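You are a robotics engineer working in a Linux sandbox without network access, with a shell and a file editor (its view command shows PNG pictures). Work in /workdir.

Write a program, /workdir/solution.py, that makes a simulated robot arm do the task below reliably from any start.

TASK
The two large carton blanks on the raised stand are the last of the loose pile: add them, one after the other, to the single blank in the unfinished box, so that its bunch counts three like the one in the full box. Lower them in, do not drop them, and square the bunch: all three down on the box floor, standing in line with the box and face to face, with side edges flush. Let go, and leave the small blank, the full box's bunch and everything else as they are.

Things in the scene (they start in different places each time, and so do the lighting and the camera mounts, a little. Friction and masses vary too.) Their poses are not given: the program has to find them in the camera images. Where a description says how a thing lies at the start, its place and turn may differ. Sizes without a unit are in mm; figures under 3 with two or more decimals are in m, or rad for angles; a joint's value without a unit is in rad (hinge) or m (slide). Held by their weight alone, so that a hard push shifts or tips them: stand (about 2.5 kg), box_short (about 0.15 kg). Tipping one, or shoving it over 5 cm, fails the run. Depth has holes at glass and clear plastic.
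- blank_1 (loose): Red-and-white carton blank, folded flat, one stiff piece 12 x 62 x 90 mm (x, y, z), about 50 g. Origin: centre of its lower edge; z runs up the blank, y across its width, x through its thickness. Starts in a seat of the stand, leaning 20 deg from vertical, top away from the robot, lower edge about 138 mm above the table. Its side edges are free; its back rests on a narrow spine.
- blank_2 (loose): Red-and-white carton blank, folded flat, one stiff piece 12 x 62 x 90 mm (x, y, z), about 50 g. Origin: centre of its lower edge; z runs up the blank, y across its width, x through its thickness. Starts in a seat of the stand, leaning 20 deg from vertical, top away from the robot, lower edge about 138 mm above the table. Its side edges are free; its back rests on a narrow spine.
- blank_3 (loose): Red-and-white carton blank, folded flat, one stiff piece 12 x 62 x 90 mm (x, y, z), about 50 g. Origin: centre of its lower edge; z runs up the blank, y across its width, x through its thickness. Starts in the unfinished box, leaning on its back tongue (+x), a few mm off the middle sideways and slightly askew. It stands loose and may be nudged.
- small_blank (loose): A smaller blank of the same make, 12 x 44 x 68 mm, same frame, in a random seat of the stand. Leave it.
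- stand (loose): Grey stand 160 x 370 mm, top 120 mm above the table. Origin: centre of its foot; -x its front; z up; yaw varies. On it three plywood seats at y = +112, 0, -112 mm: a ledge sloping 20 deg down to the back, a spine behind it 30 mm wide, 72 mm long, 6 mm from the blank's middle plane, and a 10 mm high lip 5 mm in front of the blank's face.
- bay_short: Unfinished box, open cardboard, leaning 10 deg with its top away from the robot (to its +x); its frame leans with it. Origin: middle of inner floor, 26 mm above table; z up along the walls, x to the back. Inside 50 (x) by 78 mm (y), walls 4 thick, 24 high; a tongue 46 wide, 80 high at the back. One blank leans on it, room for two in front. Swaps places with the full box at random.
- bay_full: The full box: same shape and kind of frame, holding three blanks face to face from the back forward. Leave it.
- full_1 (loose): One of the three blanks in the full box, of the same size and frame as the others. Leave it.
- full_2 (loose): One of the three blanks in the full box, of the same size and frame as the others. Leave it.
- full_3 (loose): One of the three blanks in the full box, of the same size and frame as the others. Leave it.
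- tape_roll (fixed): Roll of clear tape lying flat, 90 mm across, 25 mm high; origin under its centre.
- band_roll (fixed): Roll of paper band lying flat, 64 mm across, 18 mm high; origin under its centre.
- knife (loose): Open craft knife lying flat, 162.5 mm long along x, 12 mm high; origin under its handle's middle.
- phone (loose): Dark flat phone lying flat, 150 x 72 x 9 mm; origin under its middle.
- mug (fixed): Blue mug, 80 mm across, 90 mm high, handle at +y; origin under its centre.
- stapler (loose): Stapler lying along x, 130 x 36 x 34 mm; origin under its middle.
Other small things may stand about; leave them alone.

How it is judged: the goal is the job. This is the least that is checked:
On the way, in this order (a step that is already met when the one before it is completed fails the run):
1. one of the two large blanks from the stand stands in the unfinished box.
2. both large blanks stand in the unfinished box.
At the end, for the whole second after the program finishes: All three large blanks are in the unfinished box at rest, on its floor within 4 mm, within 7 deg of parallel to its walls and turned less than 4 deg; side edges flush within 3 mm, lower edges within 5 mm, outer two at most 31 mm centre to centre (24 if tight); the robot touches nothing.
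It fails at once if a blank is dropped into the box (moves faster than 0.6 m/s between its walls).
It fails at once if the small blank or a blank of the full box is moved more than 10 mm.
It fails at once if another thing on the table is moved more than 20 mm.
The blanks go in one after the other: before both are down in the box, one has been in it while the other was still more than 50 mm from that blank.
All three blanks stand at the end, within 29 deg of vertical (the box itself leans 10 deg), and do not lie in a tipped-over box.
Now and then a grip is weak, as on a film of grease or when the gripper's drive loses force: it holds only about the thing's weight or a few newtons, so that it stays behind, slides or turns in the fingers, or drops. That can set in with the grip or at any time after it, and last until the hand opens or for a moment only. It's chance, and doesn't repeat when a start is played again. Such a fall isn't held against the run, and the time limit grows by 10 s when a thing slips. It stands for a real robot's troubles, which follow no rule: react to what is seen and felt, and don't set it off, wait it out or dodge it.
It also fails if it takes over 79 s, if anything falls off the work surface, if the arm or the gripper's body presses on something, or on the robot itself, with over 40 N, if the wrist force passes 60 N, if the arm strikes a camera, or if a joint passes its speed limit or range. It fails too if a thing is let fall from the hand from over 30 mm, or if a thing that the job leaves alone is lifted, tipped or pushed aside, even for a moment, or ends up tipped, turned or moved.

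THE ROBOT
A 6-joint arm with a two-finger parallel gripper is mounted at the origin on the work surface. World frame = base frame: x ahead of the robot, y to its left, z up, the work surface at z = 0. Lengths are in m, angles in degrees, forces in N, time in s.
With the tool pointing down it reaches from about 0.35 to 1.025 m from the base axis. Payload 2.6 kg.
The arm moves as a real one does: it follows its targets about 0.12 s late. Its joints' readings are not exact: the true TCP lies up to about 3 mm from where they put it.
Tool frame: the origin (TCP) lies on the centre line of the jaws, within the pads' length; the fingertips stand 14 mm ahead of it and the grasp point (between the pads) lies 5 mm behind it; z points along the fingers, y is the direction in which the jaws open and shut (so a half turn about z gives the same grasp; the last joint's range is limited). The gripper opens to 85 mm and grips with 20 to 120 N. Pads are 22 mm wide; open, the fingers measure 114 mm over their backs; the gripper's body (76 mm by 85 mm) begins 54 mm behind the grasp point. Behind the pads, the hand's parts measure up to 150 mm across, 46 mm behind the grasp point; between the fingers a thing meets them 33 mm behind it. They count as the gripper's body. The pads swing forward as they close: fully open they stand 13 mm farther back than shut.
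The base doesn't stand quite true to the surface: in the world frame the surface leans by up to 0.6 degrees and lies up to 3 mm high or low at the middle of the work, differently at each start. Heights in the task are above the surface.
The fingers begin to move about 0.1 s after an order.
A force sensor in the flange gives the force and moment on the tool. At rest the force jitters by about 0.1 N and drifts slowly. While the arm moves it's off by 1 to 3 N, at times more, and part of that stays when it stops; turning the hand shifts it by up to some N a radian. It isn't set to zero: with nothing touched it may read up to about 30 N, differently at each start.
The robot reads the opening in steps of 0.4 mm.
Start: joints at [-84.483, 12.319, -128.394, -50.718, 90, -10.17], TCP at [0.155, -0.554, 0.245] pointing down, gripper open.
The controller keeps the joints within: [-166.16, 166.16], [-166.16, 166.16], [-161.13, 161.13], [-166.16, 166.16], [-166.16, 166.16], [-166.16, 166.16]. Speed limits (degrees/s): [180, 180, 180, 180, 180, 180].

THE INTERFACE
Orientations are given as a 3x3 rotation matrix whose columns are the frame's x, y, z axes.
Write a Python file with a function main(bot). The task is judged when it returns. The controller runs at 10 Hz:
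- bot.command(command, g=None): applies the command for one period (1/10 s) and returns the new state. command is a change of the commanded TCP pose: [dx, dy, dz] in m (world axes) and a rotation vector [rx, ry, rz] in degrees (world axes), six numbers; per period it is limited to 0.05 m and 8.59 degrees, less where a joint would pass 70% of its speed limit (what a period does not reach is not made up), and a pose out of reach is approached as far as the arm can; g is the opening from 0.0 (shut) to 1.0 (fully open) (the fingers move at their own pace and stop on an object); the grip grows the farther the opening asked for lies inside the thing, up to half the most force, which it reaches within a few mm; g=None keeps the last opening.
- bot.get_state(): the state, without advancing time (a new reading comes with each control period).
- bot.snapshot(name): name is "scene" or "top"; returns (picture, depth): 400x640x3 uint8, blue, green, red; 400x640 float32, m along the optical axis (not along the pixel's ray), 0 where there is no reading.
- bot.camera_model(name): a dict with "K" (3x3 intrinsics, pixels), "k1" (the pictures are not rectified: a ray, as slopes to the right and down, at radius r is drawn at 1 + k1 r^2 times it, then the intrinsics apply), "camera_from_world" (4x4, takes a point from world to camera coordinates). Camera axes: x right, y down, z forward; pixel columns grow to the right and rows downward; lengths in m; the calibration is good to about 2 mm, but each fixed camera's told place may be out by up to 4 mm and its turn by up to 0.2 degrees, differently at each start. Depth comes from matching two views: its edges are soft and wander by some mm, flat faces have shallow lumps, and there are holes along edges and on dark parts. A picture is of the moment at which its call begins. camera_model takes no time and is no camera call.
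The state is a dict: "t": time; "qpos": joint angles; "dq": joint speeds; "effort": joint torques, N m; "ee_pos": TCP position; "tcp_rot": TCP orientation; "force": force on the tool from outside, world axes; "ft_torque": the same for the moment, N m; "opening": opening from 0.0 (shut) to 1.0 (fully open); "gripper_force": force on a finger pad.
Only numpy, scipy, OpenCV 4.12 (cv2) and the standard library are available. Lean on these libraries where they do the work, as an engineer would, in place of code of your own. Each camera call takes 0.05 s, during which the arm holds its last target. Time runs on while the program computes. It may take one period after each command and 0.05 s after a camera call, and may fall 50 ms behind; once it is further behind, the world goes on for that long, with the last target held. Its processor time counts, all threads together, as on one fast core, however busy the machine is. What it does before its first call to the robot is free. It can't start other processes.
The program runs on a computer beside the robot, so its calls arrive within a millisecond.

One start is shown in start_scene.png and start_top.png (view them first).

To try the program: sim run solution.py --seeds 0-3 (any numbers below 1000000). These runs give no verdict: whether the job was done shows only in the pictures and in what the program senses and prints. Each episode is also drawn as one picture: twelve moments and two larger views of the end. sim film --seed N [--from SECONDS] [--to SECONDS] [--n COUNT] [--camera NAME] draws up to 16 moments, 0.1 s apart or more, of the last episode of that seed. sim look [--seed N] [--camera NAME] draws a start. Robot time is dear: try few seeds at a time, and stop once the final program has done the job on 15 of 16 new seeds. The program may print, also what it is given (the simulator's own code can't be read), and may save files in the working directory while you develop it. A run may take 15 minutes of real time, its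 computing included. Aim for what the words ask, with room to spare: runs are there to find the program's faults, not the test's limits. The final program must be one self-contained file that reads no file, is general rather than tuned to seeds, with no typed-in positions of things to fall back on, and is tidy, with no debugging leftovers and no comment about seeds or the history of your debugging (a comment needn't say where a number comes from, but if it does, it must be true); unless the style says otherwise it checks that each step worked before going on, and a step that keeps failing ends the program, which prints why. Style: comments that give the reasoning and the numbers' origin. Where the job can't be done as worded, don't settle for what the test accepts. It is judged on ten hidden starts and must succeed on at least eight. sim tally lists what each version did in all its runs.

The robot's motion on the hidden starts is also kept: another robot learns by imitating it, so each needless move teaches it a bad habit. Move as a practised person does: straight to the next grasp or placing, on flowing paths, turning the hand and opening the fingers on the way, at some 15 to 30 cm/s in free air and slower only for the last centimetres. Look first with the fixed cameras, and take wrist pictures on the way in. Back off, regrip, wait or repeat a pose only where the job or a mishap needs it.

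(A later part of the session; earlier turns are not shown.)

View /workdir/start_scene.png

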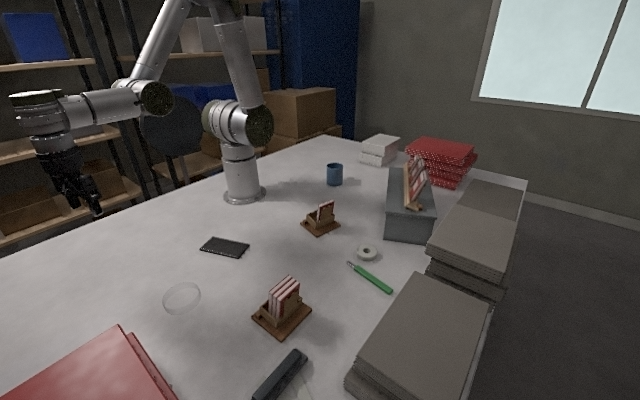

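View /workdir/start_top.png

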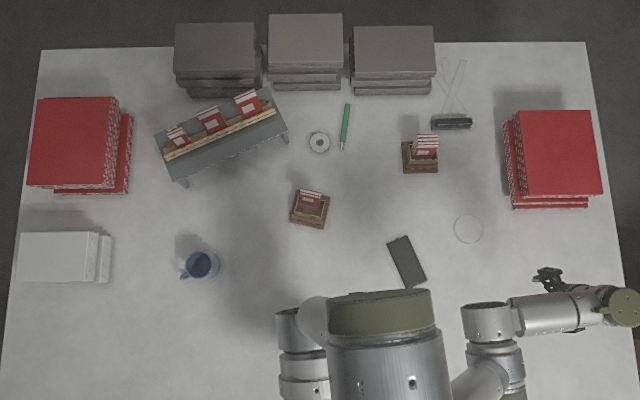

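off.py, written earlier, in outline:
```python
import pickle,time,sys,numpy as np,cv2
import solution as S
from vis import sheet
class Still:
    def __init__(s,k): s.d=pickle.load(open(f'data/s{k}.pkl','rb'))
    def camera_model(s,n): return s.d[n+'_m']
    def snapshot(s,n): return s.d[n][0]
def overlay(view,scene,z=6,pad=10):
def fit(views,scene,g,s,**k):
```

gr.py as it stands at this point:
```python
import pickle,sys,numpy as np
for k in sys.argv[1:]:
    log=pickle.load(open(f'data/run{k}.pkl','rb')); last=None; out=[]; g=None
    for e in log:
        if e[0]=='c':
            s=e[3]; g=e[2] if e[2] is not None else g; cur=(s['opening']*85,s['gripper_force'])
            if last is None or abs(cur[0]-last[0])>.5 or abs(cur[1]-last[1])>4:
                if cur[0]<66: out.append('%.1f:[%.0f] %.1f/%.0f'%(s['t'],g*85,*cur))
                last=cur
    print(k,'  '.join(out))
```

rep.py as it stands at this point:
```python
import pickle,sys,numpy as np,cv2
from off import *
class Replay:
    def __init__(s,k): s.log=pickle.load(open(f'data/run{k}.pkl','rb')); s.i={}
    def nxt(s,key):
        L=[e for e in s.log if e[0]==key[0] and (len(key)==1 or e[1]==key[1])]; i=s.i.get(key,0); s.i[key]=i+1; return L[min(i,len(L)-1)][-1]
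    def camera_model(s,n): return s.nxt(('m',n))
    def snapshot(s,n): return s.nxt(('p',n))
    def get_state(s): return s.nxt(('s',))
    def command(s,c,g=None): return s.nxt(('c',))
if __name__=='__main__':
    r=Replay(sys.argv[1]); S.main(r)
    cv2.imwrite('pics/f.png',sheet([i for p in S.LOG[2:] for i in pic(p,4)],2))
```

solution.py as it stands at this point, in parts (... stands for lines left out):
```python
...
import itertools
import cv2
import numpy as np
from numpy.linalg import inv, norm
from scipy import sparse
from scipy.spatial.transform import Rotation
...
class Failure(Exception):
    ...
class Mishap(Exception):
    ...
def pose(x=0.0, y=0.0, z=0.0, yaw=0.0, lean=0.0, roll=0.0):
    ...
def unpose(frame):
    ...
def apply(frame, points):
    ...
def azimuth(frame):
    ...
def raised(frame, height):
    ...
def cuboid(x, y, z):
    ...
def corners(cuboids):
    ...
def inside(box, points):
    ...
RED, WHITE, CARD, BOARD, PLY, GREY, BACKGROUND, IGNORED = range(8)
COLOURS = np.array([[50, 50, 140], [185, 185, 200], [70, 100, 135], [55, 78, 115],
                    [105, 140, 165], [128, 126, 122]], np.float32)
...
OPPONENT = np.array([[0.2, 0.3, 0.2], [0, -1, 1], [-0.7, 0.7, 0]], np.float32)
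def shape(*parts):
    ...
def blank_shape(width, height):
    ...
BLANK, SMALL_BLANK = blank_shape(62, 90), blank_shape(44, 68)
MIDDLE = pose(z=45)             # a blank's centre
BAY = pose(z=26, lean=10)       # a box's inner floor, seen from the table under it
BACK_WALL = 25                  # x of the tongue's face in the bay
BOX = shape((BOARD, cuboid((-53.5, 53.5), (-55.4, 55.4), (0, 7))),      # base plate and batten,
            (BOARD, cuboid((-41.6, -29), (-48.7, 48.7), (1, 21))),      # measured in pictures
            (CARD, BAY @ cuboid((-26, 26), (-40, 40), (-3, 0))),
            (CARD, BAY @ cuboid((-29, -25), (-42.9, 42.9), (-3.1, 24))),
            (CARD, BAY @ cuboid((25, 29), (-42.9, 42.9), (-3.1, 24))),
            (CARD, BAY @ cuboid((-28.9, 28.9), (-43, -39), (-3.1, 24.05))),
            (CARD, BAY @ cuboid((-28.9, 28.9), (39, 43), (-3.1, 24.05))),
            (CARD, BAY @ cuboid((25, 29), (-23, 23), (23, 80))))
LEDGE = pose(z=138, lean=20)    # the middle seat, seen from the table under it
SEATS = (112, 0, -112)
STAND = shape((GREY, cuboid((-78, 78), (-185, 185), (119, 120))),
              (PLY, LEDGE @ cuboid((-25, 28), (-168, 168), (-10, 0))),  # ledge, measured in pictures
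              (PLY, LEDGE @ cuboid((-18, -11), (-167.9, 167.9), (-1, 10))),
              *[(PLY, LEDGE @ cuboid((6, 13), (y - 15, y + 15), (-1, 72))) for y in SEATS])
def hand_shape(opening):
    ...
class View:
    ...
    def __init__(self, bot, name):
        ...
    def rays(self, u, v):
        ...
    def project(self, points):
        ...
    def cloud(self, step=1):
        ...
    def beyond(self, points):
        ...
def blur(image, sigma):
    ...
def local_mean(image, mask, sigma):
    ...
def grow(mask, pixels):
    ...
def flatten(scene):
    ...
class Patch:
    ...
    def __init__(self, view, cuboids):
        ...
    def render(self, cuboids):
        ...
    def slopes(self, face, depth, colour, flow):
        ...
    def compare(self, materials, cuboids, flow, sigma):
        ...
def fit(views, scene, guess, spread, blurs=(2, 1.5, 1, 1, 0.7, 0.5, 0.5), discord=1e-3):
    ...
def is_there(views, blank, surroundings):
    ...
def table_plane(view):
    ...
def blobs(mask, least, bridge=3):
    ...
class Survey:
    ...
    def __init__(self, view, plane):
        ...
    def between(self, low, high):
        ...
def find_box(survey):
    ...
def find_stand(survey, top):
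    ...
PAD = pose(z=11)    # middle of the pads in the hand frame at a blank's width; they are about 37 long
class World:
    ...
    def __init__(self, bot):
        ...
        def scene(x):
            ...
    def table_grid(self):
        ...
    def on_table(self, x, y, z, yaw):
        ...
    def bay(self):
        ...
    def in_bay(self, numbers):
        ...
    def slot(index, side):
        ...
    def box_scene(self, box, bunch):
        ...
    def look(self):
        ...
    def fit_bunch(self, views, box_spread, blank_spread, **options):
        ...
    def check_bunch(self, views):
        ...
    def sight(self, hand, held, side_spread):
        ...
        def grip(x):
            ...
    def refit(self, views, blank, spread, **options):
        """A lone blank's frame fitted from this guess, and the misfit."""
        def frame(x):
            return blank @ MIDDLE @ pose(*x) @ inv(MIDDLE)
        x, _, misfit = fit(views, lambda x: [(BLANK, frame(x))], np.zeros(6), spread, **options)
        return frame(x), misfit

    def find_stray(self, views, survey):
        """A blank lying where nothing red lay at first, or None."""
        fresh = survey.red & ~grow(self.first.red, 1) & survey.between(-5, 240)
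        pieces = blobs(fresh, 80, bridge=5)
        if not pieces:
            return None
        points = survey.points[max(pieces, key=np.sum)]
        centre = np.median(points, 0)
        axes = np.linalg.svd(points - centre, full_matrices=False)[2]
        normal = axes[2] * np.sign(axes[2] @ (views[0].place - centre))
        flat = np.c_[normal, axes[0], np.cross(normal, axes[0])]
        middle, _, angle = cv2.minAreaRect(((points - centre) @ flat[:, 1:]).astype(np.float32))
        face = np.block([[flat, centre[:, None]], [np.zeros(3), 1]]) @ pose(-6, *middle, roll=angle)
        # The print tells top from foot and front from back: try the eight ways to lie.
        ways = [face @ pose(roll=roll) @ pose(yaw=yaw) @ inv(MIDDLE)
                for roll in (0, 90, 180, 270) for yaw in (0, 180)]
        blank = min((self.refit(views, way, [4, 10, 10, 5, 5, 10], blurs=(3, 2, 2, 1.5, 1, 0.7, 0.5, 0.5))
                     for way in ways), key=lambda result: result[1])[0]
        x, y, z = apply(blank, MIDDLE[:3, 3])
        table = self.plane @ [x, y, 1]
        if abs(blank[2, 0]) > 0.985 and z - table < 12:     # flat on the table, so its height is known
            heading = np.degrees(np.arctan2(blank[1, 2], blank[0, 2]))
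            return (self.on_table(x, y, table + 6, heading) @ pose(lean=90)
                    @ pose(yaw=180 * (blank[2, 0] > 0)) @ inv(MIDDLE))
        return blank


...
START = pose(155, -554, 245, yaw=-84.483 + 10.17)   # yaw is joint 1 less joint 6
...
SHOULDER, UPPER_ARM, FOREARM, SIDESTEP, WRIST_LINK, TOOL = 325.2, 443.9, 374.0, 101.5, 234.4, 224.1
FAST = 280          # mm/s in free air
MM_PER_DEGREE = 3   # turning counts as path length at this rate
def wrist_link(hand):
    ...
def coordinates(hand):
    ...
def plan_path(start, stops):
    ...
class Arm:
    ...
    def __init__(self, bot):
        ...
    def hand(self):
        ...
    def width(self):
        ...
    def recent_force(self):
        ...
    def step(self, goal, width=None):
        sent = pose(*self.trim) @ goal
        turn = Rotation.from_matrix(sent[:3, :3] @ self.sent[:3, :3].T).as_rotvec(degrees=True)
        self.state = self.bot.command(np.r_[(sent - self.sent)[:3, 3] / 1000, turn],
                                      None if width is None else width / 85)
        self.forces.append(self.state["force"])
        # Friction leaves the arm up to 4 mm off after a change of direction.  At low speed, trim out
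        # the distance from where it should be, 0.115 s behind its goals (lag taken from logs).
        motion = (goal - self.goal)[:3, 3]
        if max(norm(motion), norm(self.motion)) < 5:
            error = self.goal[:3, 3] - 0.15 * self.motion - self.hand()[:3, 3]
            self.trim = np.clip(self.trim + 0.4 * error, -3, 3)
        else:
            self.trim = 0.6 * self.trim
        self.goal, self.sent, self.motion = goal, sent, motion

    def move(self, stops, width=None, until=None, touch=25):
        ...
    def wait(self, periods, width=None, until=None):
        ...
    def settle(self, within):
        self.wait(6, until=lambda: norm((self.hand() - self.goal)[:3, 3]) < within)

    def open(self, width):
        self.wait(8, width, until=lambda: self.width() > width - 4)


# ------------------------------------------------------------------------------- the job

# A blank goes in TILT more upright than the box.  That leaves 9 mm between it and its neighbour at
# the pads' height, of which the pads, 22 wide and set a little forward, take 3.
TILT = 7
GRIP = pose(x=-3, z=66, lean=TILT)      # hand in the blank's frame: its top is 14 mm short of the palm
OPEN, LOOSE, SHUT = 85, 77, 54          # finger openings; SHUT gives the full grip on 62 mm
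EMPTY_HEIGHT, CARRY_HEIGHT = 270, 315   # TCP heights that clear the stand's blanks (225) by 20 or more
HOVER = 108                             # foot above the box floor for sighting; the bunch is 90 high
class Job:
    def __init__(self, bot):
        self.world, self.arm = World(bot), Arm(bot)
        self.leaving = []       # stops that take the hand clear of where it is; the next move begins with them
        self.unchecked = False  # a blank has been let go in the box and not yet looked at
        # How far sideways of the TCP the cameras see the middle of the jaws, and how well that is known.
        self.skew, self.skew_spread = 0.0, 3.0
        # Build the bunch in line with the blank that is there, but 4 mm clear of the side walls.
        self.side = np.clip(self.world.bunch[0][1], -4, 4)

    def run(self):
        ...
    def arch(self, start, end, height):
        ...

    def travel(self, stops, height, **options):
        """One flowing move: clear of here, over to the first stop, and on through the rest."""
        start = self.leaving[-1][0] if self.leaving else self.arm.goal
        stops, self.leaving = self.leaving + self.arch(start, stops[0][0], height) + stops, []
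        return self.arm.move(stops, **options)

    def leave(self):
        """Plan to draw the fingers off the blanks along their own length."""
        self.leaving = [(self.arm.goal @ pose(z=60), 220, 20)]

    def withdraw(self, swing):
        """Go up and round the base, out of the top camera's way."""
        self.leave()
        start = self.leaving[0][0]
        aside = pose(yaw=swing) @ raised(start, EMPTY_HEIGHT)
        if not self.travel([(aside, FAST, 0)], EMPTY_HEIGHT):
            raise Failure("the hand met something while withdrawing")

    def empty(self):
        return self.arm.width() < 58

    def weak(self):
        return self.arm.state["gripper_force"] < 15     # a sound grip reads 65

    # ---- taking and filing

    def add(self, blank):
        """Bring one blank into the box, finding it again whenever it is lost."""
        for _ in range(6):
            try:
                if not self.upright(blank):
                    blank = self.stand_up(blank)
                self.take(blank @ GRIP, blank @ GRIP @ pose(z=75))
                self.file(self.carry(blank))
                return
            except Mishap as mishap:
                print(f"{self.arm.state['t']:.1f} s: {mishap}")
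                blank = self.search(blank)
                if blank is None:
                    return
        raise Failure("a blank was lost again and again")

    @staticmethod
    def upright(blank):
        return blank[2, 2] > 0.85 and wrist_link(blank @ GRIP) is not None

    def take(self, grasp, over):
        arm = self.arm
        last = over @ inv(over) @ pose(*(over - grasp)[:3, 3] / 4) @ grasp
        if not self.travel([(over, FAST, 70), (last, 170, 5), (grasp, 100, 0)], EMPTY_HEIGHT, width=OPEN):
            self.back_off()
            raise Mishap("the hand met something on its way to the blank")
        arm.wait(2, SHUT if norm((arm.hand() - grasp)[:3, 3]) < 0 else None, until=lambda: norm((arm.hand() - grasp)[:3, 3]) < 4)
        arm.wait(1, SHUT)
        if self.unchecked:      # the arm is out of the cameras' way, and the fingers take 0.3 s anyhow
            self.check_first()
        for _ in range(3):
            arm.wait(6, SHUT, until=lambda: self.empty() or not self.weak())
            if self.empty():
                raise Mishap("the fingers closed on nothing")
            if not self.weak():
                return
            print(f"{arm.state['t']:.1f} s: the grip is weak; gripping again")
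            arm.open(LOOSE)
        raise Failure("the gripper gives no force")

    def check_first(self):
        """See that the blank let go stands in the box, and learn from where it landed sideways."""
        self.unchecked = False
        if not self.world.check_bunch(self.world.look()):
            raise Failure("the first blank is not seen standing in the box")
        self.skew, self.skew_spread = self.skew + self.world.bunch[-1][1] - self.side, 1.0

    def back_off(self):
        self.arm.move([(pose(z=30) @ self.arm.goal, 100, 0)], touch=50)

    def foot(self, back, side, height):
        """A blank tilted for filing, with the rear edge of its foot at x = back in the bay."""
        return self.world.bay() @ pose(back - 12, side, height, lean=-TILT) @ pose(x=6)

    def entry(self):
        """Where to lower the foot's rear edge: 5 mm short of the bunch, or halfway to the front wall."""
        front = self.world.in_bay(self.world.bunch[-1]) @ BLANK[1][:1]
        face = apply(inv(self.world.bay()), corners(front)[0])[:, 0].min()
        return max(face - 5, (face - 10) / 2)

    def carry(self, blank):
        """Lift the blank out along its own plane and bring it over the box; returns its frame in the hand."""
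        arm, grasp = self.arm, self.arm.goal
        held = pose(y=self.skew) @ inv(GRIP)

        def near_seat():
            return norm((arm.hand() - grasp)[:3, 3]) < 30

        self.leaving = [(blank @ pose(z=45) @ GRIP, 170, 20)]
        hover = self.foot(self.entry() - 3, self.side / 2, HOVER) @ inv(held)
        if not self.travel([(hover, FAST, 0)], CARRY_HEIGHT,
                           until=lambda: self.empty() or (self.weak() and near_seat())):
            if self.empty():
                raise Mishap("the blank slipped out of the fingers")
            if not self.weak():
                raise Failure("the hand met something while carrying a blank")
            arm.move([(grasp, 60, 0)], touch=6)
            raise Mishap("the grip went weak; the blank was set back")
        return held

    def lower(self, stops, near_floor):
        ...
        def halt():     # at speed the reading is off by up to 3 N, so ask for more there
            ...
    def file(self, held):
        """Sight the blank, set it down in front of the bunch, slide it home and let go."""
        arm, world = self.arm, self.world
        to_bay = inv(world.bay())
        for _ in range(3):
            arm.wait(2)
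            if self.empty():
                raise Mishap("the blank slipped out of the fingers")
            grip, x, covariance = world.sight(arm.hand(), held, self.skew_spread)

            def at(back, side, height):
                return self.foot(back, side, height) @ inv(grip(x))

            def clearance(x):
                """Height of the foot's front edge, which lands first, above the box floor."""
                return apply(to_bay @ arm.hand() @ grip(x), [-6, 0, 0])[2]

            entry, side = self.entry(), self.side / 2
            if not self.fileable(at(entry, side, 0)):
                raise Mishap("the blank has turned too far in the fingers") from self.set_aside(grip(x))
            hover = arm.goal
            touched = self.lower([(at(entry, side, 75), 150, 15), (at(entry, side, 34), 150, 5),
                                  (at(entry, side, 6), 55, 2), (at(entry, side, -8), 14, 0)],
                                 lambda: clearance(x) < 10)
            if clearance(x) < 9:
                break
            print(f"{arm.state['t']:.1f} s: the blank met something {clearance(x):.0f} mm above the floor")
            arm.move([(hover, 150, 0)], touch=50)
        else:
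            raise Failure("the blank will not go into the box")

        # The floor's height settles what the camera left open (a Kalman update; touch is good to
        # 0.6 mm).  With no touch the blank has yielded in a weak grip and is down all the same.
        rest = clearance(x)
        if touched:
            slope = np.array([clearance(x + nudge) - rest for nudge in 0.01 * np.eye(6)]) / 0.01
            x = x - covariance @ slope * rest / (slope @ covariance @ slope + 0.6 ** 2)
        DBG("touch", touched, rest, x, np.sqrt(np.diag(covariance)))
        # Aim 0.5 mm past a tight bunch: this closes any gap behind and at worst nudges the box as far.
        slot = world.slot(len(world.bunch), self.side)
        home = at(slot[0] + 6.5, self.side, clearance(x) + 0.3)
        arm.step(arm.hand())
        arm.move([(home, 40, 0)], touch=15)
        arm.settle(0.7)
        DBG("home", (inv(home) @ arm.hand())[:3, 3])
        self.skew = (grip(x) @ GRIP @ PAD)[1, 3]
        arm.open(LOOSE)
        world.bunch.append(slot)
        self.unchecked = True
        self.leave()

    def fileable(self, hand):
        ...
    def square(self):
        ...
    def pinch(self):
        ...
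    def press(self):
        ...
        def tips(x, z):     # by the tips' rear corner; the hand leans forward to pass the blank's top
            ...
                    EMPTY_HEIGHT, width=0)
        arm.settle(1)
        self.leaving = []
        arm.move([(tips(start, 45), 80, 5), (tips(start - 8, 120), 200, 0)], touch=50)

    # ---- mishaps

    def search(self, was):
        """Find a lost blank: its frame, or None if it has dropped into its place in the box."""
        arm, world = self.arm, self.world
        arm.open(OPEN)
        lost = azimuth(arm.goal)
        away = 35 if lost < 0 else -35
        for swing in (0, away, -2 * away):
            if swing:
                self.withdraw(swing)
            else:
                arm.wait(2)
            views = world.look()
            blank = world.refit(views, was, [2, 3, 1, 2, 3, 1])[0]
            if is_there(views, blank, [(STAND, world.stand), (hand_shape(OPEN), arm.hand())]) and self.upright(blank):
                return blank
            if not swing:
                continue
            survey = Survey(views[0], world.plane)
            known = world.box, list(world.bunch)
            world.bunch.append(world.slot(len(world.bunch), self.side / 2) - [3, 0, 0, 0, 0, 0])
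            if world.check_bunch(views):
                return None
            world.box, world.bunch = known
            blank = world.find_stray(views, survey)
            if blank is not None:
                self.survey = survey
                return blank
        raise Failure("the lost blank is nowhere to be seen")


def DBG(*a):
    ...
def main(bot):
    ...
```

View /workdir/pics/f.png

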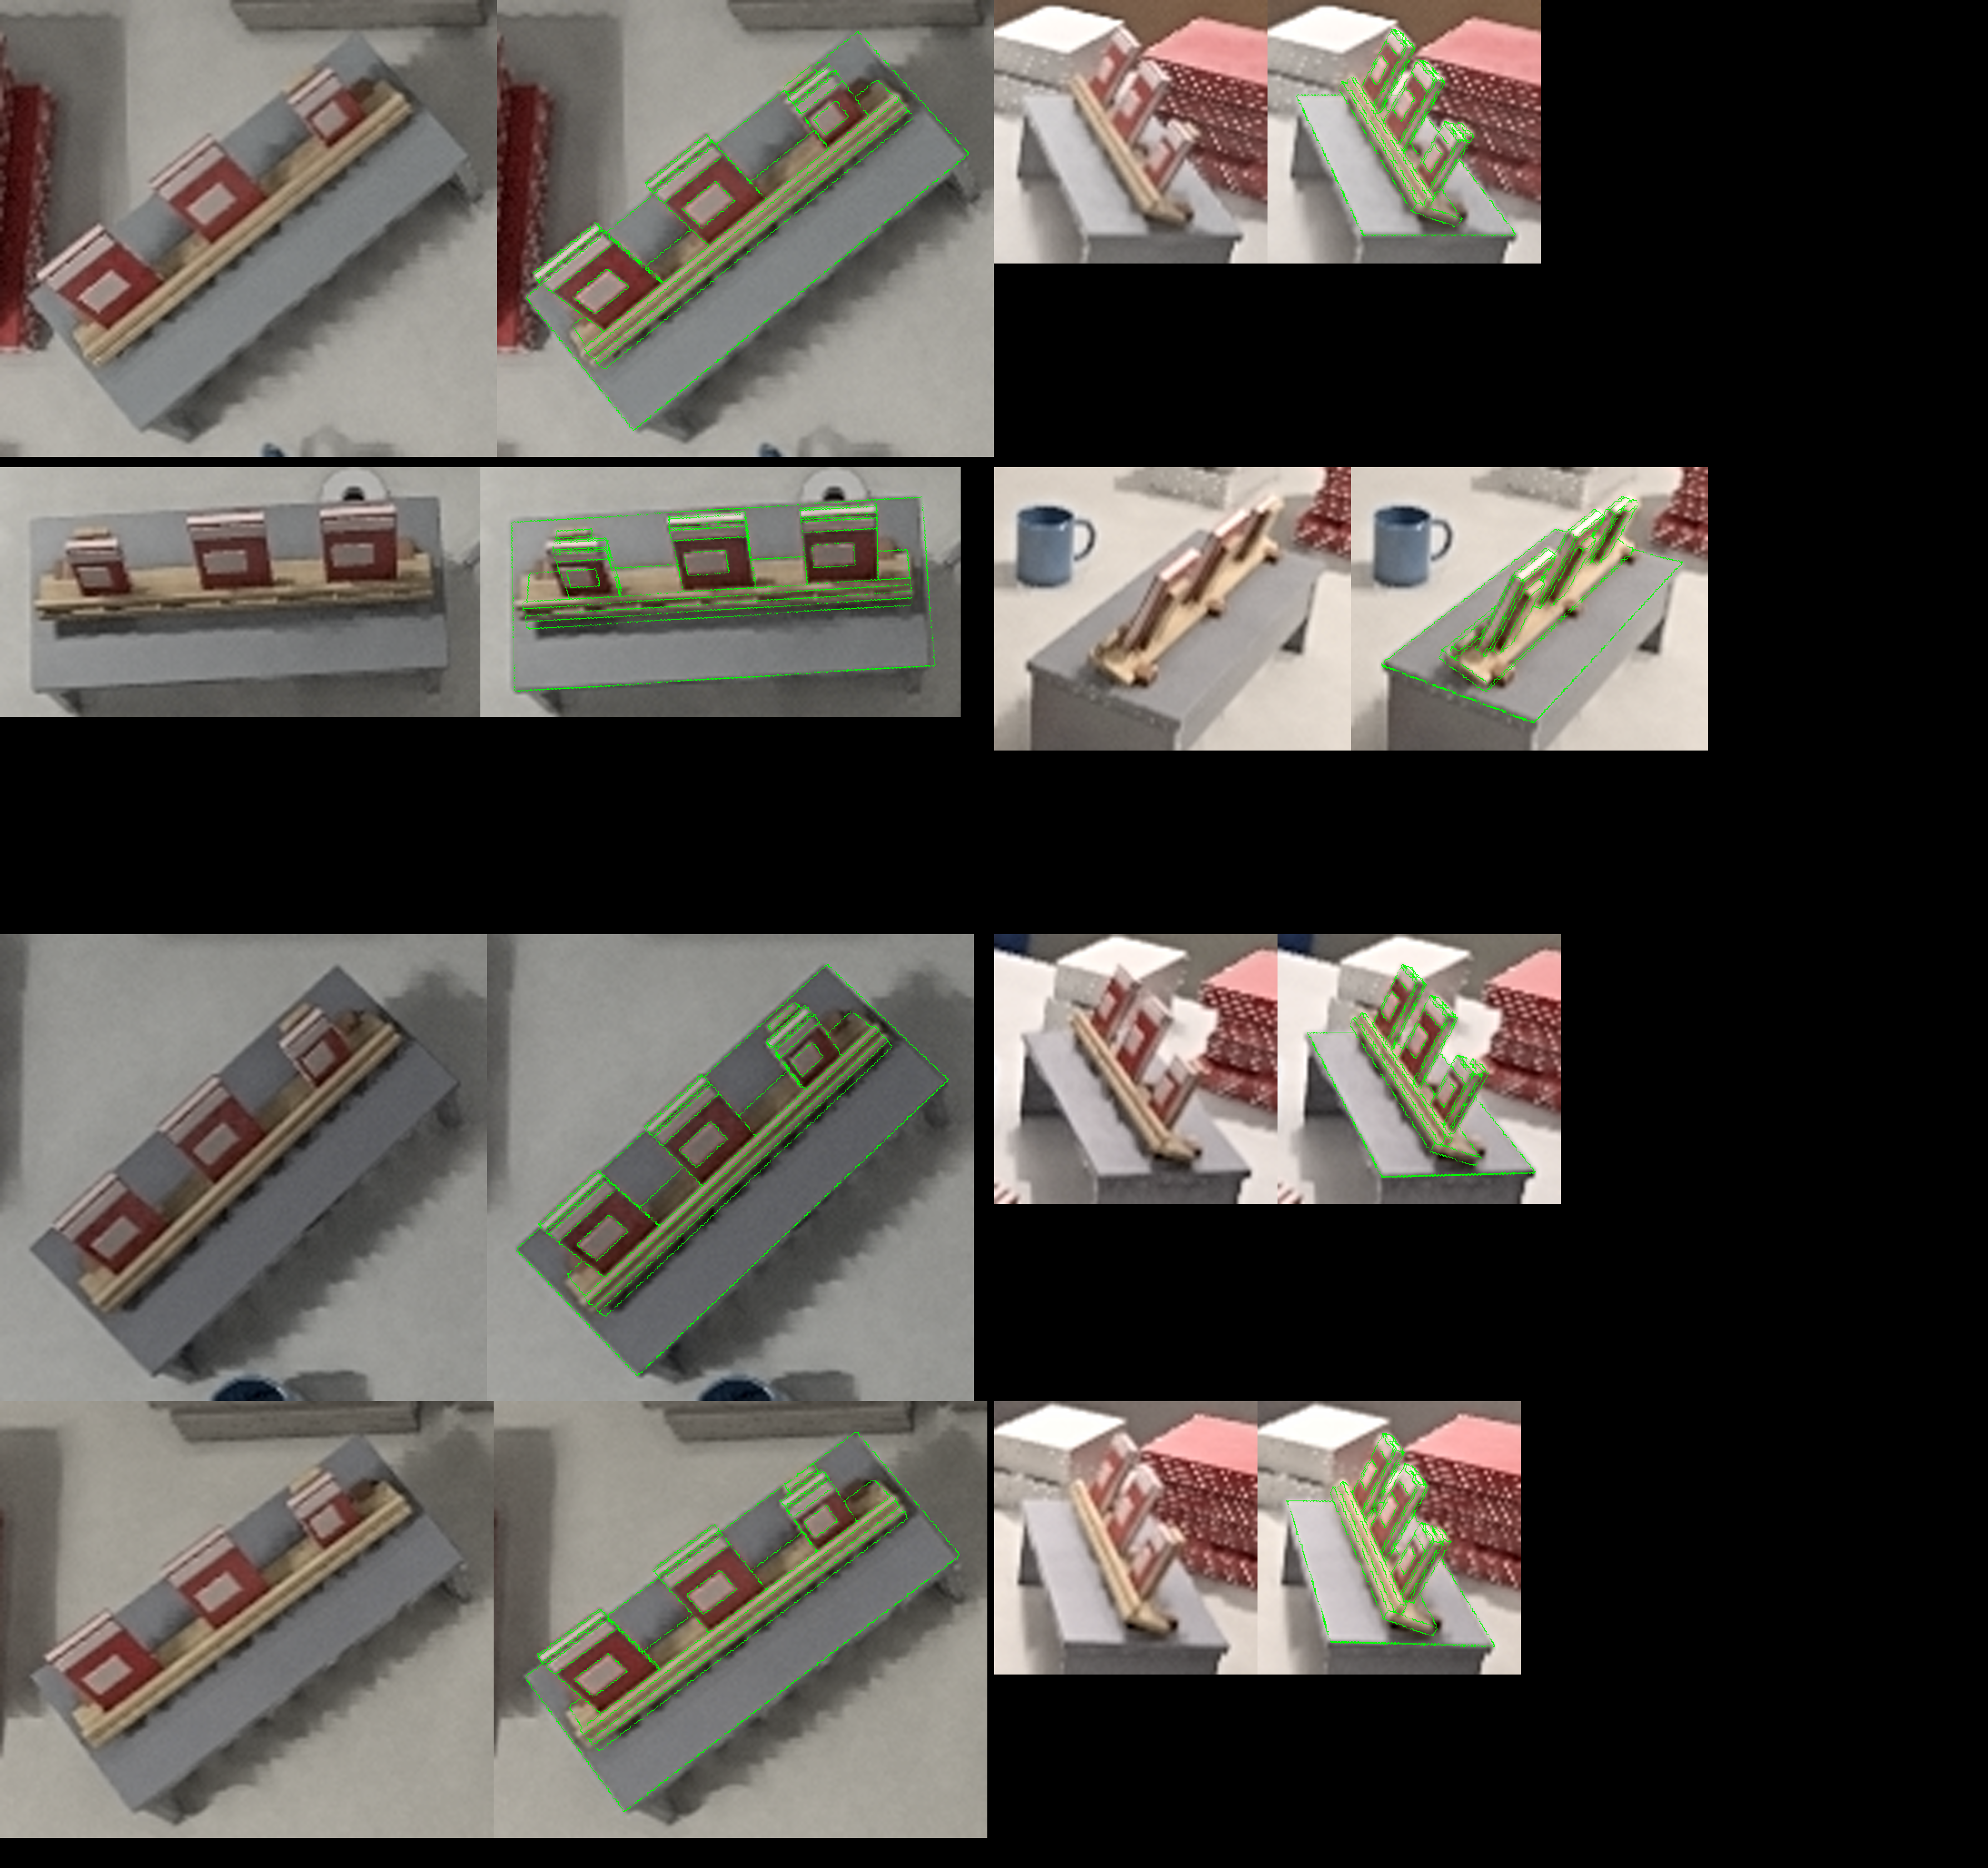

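```bash
cd /workdir; python - <<'E'
s=open('solution.py').read()
def rep(a,b,cnt=1):
    global s
    assert a in s,a
    s=s.replace(a,b)
def between(a,b,new):
    global s
    i=s.index(a); j=s.index(b,i); s=s[:i]+new+s[j:]
between("    def leave(self):","    def empty(self):",'''    def leave(self):
        """Plan to draw the fingers off along their own length, to above a standing blank's top."""
        self.leaving = [(raised(self.arm.goal @ pose(z=60), 150), 220, 20)]

    def withdraw(self, swing):
        """Go up and round the base, out of the top camera's way."""
        if self.arm.goal[2, 3] < EMPTY_HEIGHT - 1:
            self.leave()
        start = self.leaving[0][0] if self.leaving else self.arm.goal
        if not self.travel([(pose(yaw=swing) @ raised(start, EMPTY_HEIGHT), FAST, 0)], EMPTY_HEIGHT):
            raise Failure("the hand met something while withdrawing")

    def back_off(self):
        self.arm.move([(pose(z=30) @ self.arm.goal, 100, 0)], touch=50)

''')
between("    def add(self, blank):","        if self.unchecked:",'''    def add(self, blank):
        """Bring one blank into the box, finding it again whenever it is lost."""
        self.blank = blank
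        for _ in range(8):
            try:
                if self.upright(self.blank):
                    self.take(self.blank @ GRIP, (self.blank @ GRIP)[:3, 2])
                    self.file(self.carry())
                    return
                self.stand_up()
            except Mishap as mishap:
                print(f"{self.arm.state['t']:.1f} s: {mishap}")
            self.blank = self.search()
            if self.blank is None:
                return
        raise Failure("a blank was lost again and again")

    @staticmethod
    def upright(blank):
        """Whether it can be taken with the grip that files it."""
        return blank[2, 2] > 0.85 and wrist_link(blank @ GRIP) is not None

    def take(self, grasp, way_out):
        """Come down on a grasp against the direction way_out, and grip."""
        arm = self.arm
        stops = [(pose(*75 * way_out) @ grasp, FAST, 70), (pose(*18 * way_out) @ grasp, 170, 5), (grasp, 100, 0)]
        offset = unpose(inv(grasp) @ arm.goal)
        if not self.leaving and (abs(offset) < [30, 8, 110, 10, 20, 5]).all():    # still astride it, or just above
            stops = stops[-1:]
        if not self.travel(stops, EMPTY_HEIGHT, width=OPEN):
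            self.back_off()
            raise Mishap("the hand met something on its way to the blank")
        arm.wait(1, SHUT)       # the fingers are slower to arrive than the arm
''')
rep('''    def back_off(self):
        self.arm.move([(pose(z=30) @ self.arm.goal, 100, 0)], touch=50)

    def foot''','    def foot')
rep("def carry(self, blank):","def carry(self):")
rep("[(blank @ pose(z=45) @ GRIP, 170, 20)]","[(self.blank @ pose(z=45) @ GRIP, 170, 20)]")
rep('''                raise Mishap("the blank has turned too far in the fingers") from self.set_aside(grip(x))
''','''                self.set_down([arm.goal], lambda hand: grip(x), world.look()[0])
                raise Mishap("the blank had turned too far in the fingers; it was stood on the table")
''')
rep("        self.unchecked = False  #","        self.blank = None       # where the blank in work last stood or lay\n        self.unchecked = False  #")
between("    def search(self, was):","def DBG",'''    def search(self):
        """Find the blank again: its frame, or None if it has dropped into its place in the box."""
        arm, world = self.arm, self.world
        arm.open(OPEN)
        away = 35 if azimuth(arm.goal) < 0 else -35
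        for swing in (0, away, -2 * away):      # from here first; then from either side
            if swing:
                self.withdraw(swing)
            arm.wait(2)
            views = world.look()
            self.top = views[0]
            blank = world.refit(views, self.blank, [2, 3, 1, 2, 3, 1])[0]
            if self.upright(blank) and is_there(views, blank, [(STAND, world.stand), (hand_shape(OPEN), arm.hand())]):
                return blank
            if swing:
                if world.dropped_in(views, self.side / 2):
                    return None
                blank = world.find_stray(views)
                if blank is not None:
                    return blank
        raise Failure("the lost blank is nowhere to be seen")

    def stand_up(self):
        """Take a fallen blank by its side edges, hand aslant, and stand it on the table.

        The grip that files a blank runs along it, which the table forbids while it lies.
        """
        side = np.sign(self.blank[2, 0])        # which of its faces is up
        # A corner of the pads reaches almost through its thickness; the tips are 7.5 mm beyond the TCP.
        grasps = [self.blank @ pose(-5 * side, 0, 68, lean=slant * side) @ pose(11 * side, 0, 7.5, yaw=spin)
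                  for slant in (45, 55, 35, 65, 75, 85) for spin in (0, 180)]
        self.set_down(grasps, lambda hand: inv(hand) @ self.blank, self.top)

    def set_down(self, grasps, held_by, top):
        """Stand the blank on the table with the first of these grasps that allows it, taking it if need be."""
        arm, world = self.arm, self.world
        room = Room(world, top)
        for grasp in grasps:
            held = held_by(grasp)
            room.excuse(grasp @ held)
            standing = room.standing_place(grasp, held) if grasp is arm.goal or room.admits(grasp) else None
            if standing is not None:
                break
        else:
            raise Failure("there is no room to take the blank and stand it up")
        if grasp is not arm.goal:
            self.take(grasp, np.array([0, 0, 1]))

        def above(height):
            return pose(z=height) @ standing @ inv(held)
        # Turn it high up, where neither it nor the slanting hand can sweep anything away.
        if not arm.move([(raised(grasp, CARRY_HEIGHT), FAST, 90), (raised(above(0), CARRY_HEIGHT), FAST, 90),
                         (above(20), FAST, 0)], until=self.empty):
            raise Mishap("the blank was lost on its way to the table")
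        arm.wait(2)
        self.lower([(above(8), 50, 2), (above(-10), 14, 0)], lambda: True)
        arm.step(arm.hand())
        self.blank = pose(z=standing[2, 3] - (arm.hand() @ held)[2, 3]) @ arm.hand() @ held
        arm.open(LOOSE)
        self.leave()


''')
rep('''    def find_stray(self, views, survey):
        """A blank lying where nothing red lay at first, or None."""
''','''    def dropped_in(self, views, side):
        """Whether one more blank than expected stands in the box; if so, count it in."""
        before = self.box, list(self.bunch)
        self.bunch.append(self.slot(len(self.bunch), side) - [3, 0, 0, 0, 0, 0])
        if self.check_bunch(views):
            return True
        self.box, self.bunch = before
        return False

    def find_stray(self, views):
        """A blank lying where nothing red lay at first, or None."""
        survey = Survey(views[0], self.plane)
''')
rep('''# ------------------------------------------------------------------------------- the job
''','''class Room:
    """Free space as one top view shows it, for moves that the usual plan does not cover."""

    def __init__(self, world, top):
        self.world = world
        clouds = []
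        for survey in (Survey(top, world.plane), world.first):      # the first shows what the arm now hides
            mask = survey.between(8, 245)
            xy = survey.points[mask][:, :2]
            # Lowered by 6 mm: depth is that rough, and fingertips must come near what the blank lies on.
            clouds.append(np.c_[xy, survey.height[mask] + xy @ world.plane[:2] + world.plane[2] - 6])
        self.things = np.concatenate(clouds)[::2]
        # A spot is free if bare table is seen all round it; holes in the depth may be clear tape.
        disc = np.array([(x, y, 0) for x in range(-55, 56, 5) for y in range(-55, 56, 5) if np.hypot(x, y) <= 55])
        spots = world.table_grid()
        self.spots = spots[(abs(top.beyond(spots[:, None] + disc)) < 8).mean(1) > 0.96]

    def excuse(self, blank):
        """The blank itself is no obstacle."""
        self.things = self.things[~inside(blank @ cuboid((-17, 17), (-39, 39), (-10, 100)), self.things)]

    def admits(self, hand):
        """Whether the open hand and the wrist can come straight down to this pose."""
        for frame in (hand, pose(z=40) @ hand, pose(z=80) @ hand, pose(z=130) @ hand):
            link = wrist_link(frame)
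            if link is None:
                return False
            parts = frame @ hand_shape(OPEN)[1]
            bulk = corners(parts[2:]).reshape(-1, 3)
            if (bulk[:, 2] - np.c_[bulk[:, :2], np.ones(len(bulk))] @ self.world.plane).min() < 6:
                return False
            near = self.things[norm(self.things - link[0], axis=1) < 320]
            hits = sum(inside(part, near).sum() for part in parts)
            hits += sum((norm(near - point, axis=1) < 70).sum() for point in np.linspace(*link, 5))
            if hits > 2:
                return False
        return True

    def standing_place(self, grasp, held):
        """The nearest pose in which a blank so held can be stood and then taken from above, or None."""
        start = coordinates(raised(grasp, CARRY_HEIGHT))
        options = []
        for spot in self.spots[np.argsort(norm(self.spots - grasp[:3, 3], axis=1))[:240:8]]:
            for yaw in range(-180, 180, 20):
                standing = self.world.on_table(*spot, yaw)
                end = coordinates(raised(standing @ inv(held), CARRY_HEIGHT))
                options.append((norm((end - start) * [1, 1, 1, 2, 2, 2]), standing, end))
        for _, standing, end in sorted(options, key=lambda option: option[0]):
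            if (wrist_link(standing @ inv(held)) is not None
                    and all(wrist_link(pose(*between)) is not None for between in np.linspace(start, end, 9))
                    and self.admits(standing @ inv(held)) and self.admits(standing @ GRIP)):
                return standing
        return None


# ------------------------------------------------------------------------------- the job
''')
rep('''            self.trim = np.clip(self.trim + 0.4 * error, -3, 3)
''','''            self.trim = np.clip(self.trim + 0.4 * error, -3, 3)
            if norm(error) > 15:        # the controller has cut a command short: count anew from here
                sent = self.hand()
''')
open('solution.py','w').write(s)
E
cat > tsight.py <<'E'
from off import *
class Snap:
    def __init__(s,k):
        log=pickle.load(open(f'data/run{k}.pkl','rb')); s.m={e[1]:e[2] for e in log if e[0]=='m'}; s.looks=[]; st=None; cur={}
        for e in log:
            if e[0] in'cs': st=e[-1]
            if e[0]=='p':
                cur[e[1]]=e[2]
                if len(cur)==2: s.looks.append((cur,st)); cur={}
        s.i=0
    def camera_model(s,n): return s.m[n]
    def snapshot(s,n): return s.looks[s.i][0][n]
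    def hand(s):
        st=s.looks[s.i][1]; f=S.pose(*st['ee_pos']*1e3); f[:3,:3]=st['tcp_rot']*[1,-1,-1]; return f
if __name__=='__main__':
  ims=[]; rng=np.random.default_rng(0)
  for k in range(7):
    b=Snap(k); w=S.World(b)
    for i in(1,2):
        b.i=i; S.THERE.clear(); held=np.linalg.inv(S.pose(x=-3,z=66)); t=time.process_time()
        try: grip,x,c=w.sight(b.hand(),held,3)
        except S.Mishap as e: print(k,i,e,S.THERE); continue
        print(k,i,FITS[-1]['g'],x,FITS[-1]['sd'],round(FITS[-1]['m'],1),S.THERE,round(time.process_time()-t,2))
        if i==1: ims+=[overlay(FITS[-1]['views'][1],FITS[-1]['scene'],7)]
        errs=[]
        for j in range(5):
            d=S.pose(rng.uniform(-3,3),0,rng.uniform(0,22),0,rng.uniform(-25,25))
            try:
                g2,x2,_=w.sight(b.hand(),S.PAD@np.linalg.inv(S.pose(*[0,0,0]))@np.linalg.inv(S.pose(z=-2*d[2,3])@d)@np.linalg.inv(S.PAD)@held,3)
                errs.append(S.unpose(np.linalg.inv(grip(x))@g2(x2))[[0,1,2,4]])
            except S.Mishap: errs.append([99]*4)
        print('     ',np.round(errs).astype(int).tolist())
  cv2.imwrite('pics/f.png',sheet(ims,3))
E
python tsight.py
```

View /workdir/pics/f.png

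```text
0 1 [5. 0. 0. 0. 5. 0.] [ 3.2 -0.7  1.1  0.3  1.4  0.3] [2.4 2.  1.9 0.6 0.5 0.5] 12.3 [(443, np.float64(0.88))] 0.29
      [[0, 0, 0, 0], [-1, 1, -1, 0], [0, 0, 0, 0], [-1, 1, -1, 0], [-3, 4, -3, -3]]
0 2 [5. 0. 0. 0. 5. 0.] [ 2.3 -0.5  0.8  0.2  1.5  0.4] [2.4 1.9 1.9 0.6 0.5 0.5] 12.5 [(422, np.float64(0.91))] 0.07
      [[-3, 3, -3, -1], [0, 0, 0, 0], [-1, 1, -1, 0], [-3, 3, -4, -1], [-1, 1, -1, 0]]
1 1 [ 5.  0. -5.  0.  5.  0.] [ 1.2  0.2 -2.5  0.   1.2  0.2] [1.9 2.1 1.8 0.5 0.6 0.6] 12.9 [(461, np.float64(0.92))] 0.27
      [[0, 0, 0, 0], [0, 0, 0, 0], [0, 1, -1, 0], [1, -1, 1, 0], [0, 0, 0, 0]]
1 2 [ 5.  0. -5.  0.  5.  0.] [ 3.   0.  -1.8  0.1  1.4  0.2] [1.9 2.  1.7 0.5 0.5 0.5] 17.0 [(466, np.float64(0.91))] 0.09
      [[0, 1, -1, 0], [0, 0, 0, 0], [1, -1, 1, 0], [0, 0, 0, 0], [0, 0, 0, 0]]
2 1 [  5.   0. -10.   0.   5.   0.] [  1.6   0.1 -13.1   0.1   0.9   0.4] [2.6 1.1 1.8 0.6 0.8 0.5] 10.8 [(668, np.float64(0.97))] 0.32
      [[-4, 1, 2, 4], [2, 0, 1, -1], [-6, 1, 1, 5], [2, -1, 2, -1], [1, 0, 0, 0]]
2 2 [  5.   0. -10.   0.   5.   0.] [  2.   -0.1 -11.1   0.    0.4   0.3] [2.6 1.1 1.9 0.6 1.  0.5] 9.5 [(659, np.float64(0.96))] 0.08
      [[-2, 1, -1, -1], [3, -1, 4, -3], [-2, 0, -1, 2], [-2, 0, -1, 2], [0, 0, -2, -1]]
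3 1 [ 5.  0. -5.  0.  5.  0.] [ 1.   0.2 -6.7  0.2  4.5  0.6] [2.7 1.4 1.9 0.6 0.6 0.5] 14.3 [(501, np.float64(0.95))] 0.26
      [[0, 0, 0, 0], [0, 0, 0, -1], [0, 0, 0, -1], [0, 0, 0, -1], [4, -1, 3, -3]]
3 2 [ 0.  0. -5.  0.  0.  0.] [-2.6  0.6 -5.7  0.1  1.3  0.6] [2.7 1.3 1.8 0.6 0.7 0.4] 12.0 [(472, np.float64(0.98))] 0.08
      [[-1, 0, 0, 4], [0, 0, 0, 3], [2, -1, 3, 4], [0, 0, 0, 3], [2, -1, 2, 5]]
4 1 [-5.  0. -5.  0. -5.  0.] [-1.4  1.8 -2.9  0.2 -1.2 -0. ] [1.8 2.5 2.  0.6 1.1 0.7] 9.7 [(293, np.float64(0.95))] 0.28
      [[0, 0, 0, -1], [0, -2, 0, 2], [0, -1, 0, 2], [0, -1, 0, 1], [0, -2, 0, 2]]
4 2 [0. 0. 0. 0. 0. 0.] [ 0.6 -0.2 -1.2  0.3 -0.4  0.1] [1.4 2.  1.5 0.5 0.8 0.7] 9.1 [(296, np.float64(0.86))] 0.08
      [[-1, 1, -2, 0], [1, 0, 2, -2], [-2, 2, -3, 0], [-1, 2, -2, 0], [1, 0, 1, -2]]
5 1 [0. 0. 0. 0. 0. 0.] [ 1.  -0.2 -3.5  0.2  1.9  0.7] [1.4 0.8 1.5 0.4 0.3 0.4] 12.6 [(842, np.float64(0.96))] 0.29
      [[-1, -1, 3, 2], [0, 0, 0, 0], [-3, 2, -4, 0], [0, 0, 0, 0], [0, 0, 1, 0]]
5 2 [0. 0. 0. 0. 0. 0.] [ 0.4 -0.1 -3.1  0.3  1.4  0.5] [1.4 0.8 1.5 0.4 0.3 0.4] 11.5 [(830, np.float64(0.96))] 0.09
      [[-1, 1, -1, 0], [0, 0, -1, 0], [-1, 0, -1, 0], [0, 0, 0, 0], [-1, 0, -1, 0]]
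6 1 [0. 0. 0. 0. 0. 0.] [ 0.8 -0.2 -0.7 -0.3 -0.9 -0. ] [1.3 1.2 1.8 0.5 0.5 0.5] 11.5 [(766, np.float64(0.97))] 0.29
      [[2, -2, 2, 0], [1, -1, 2, 0], [2, -1, 2, 0], [0, 0, -1, 0], [-3, 2, -4, 0]]
6 2 the blank is not seen in the hand [(136, np.float64(0.04))]
```

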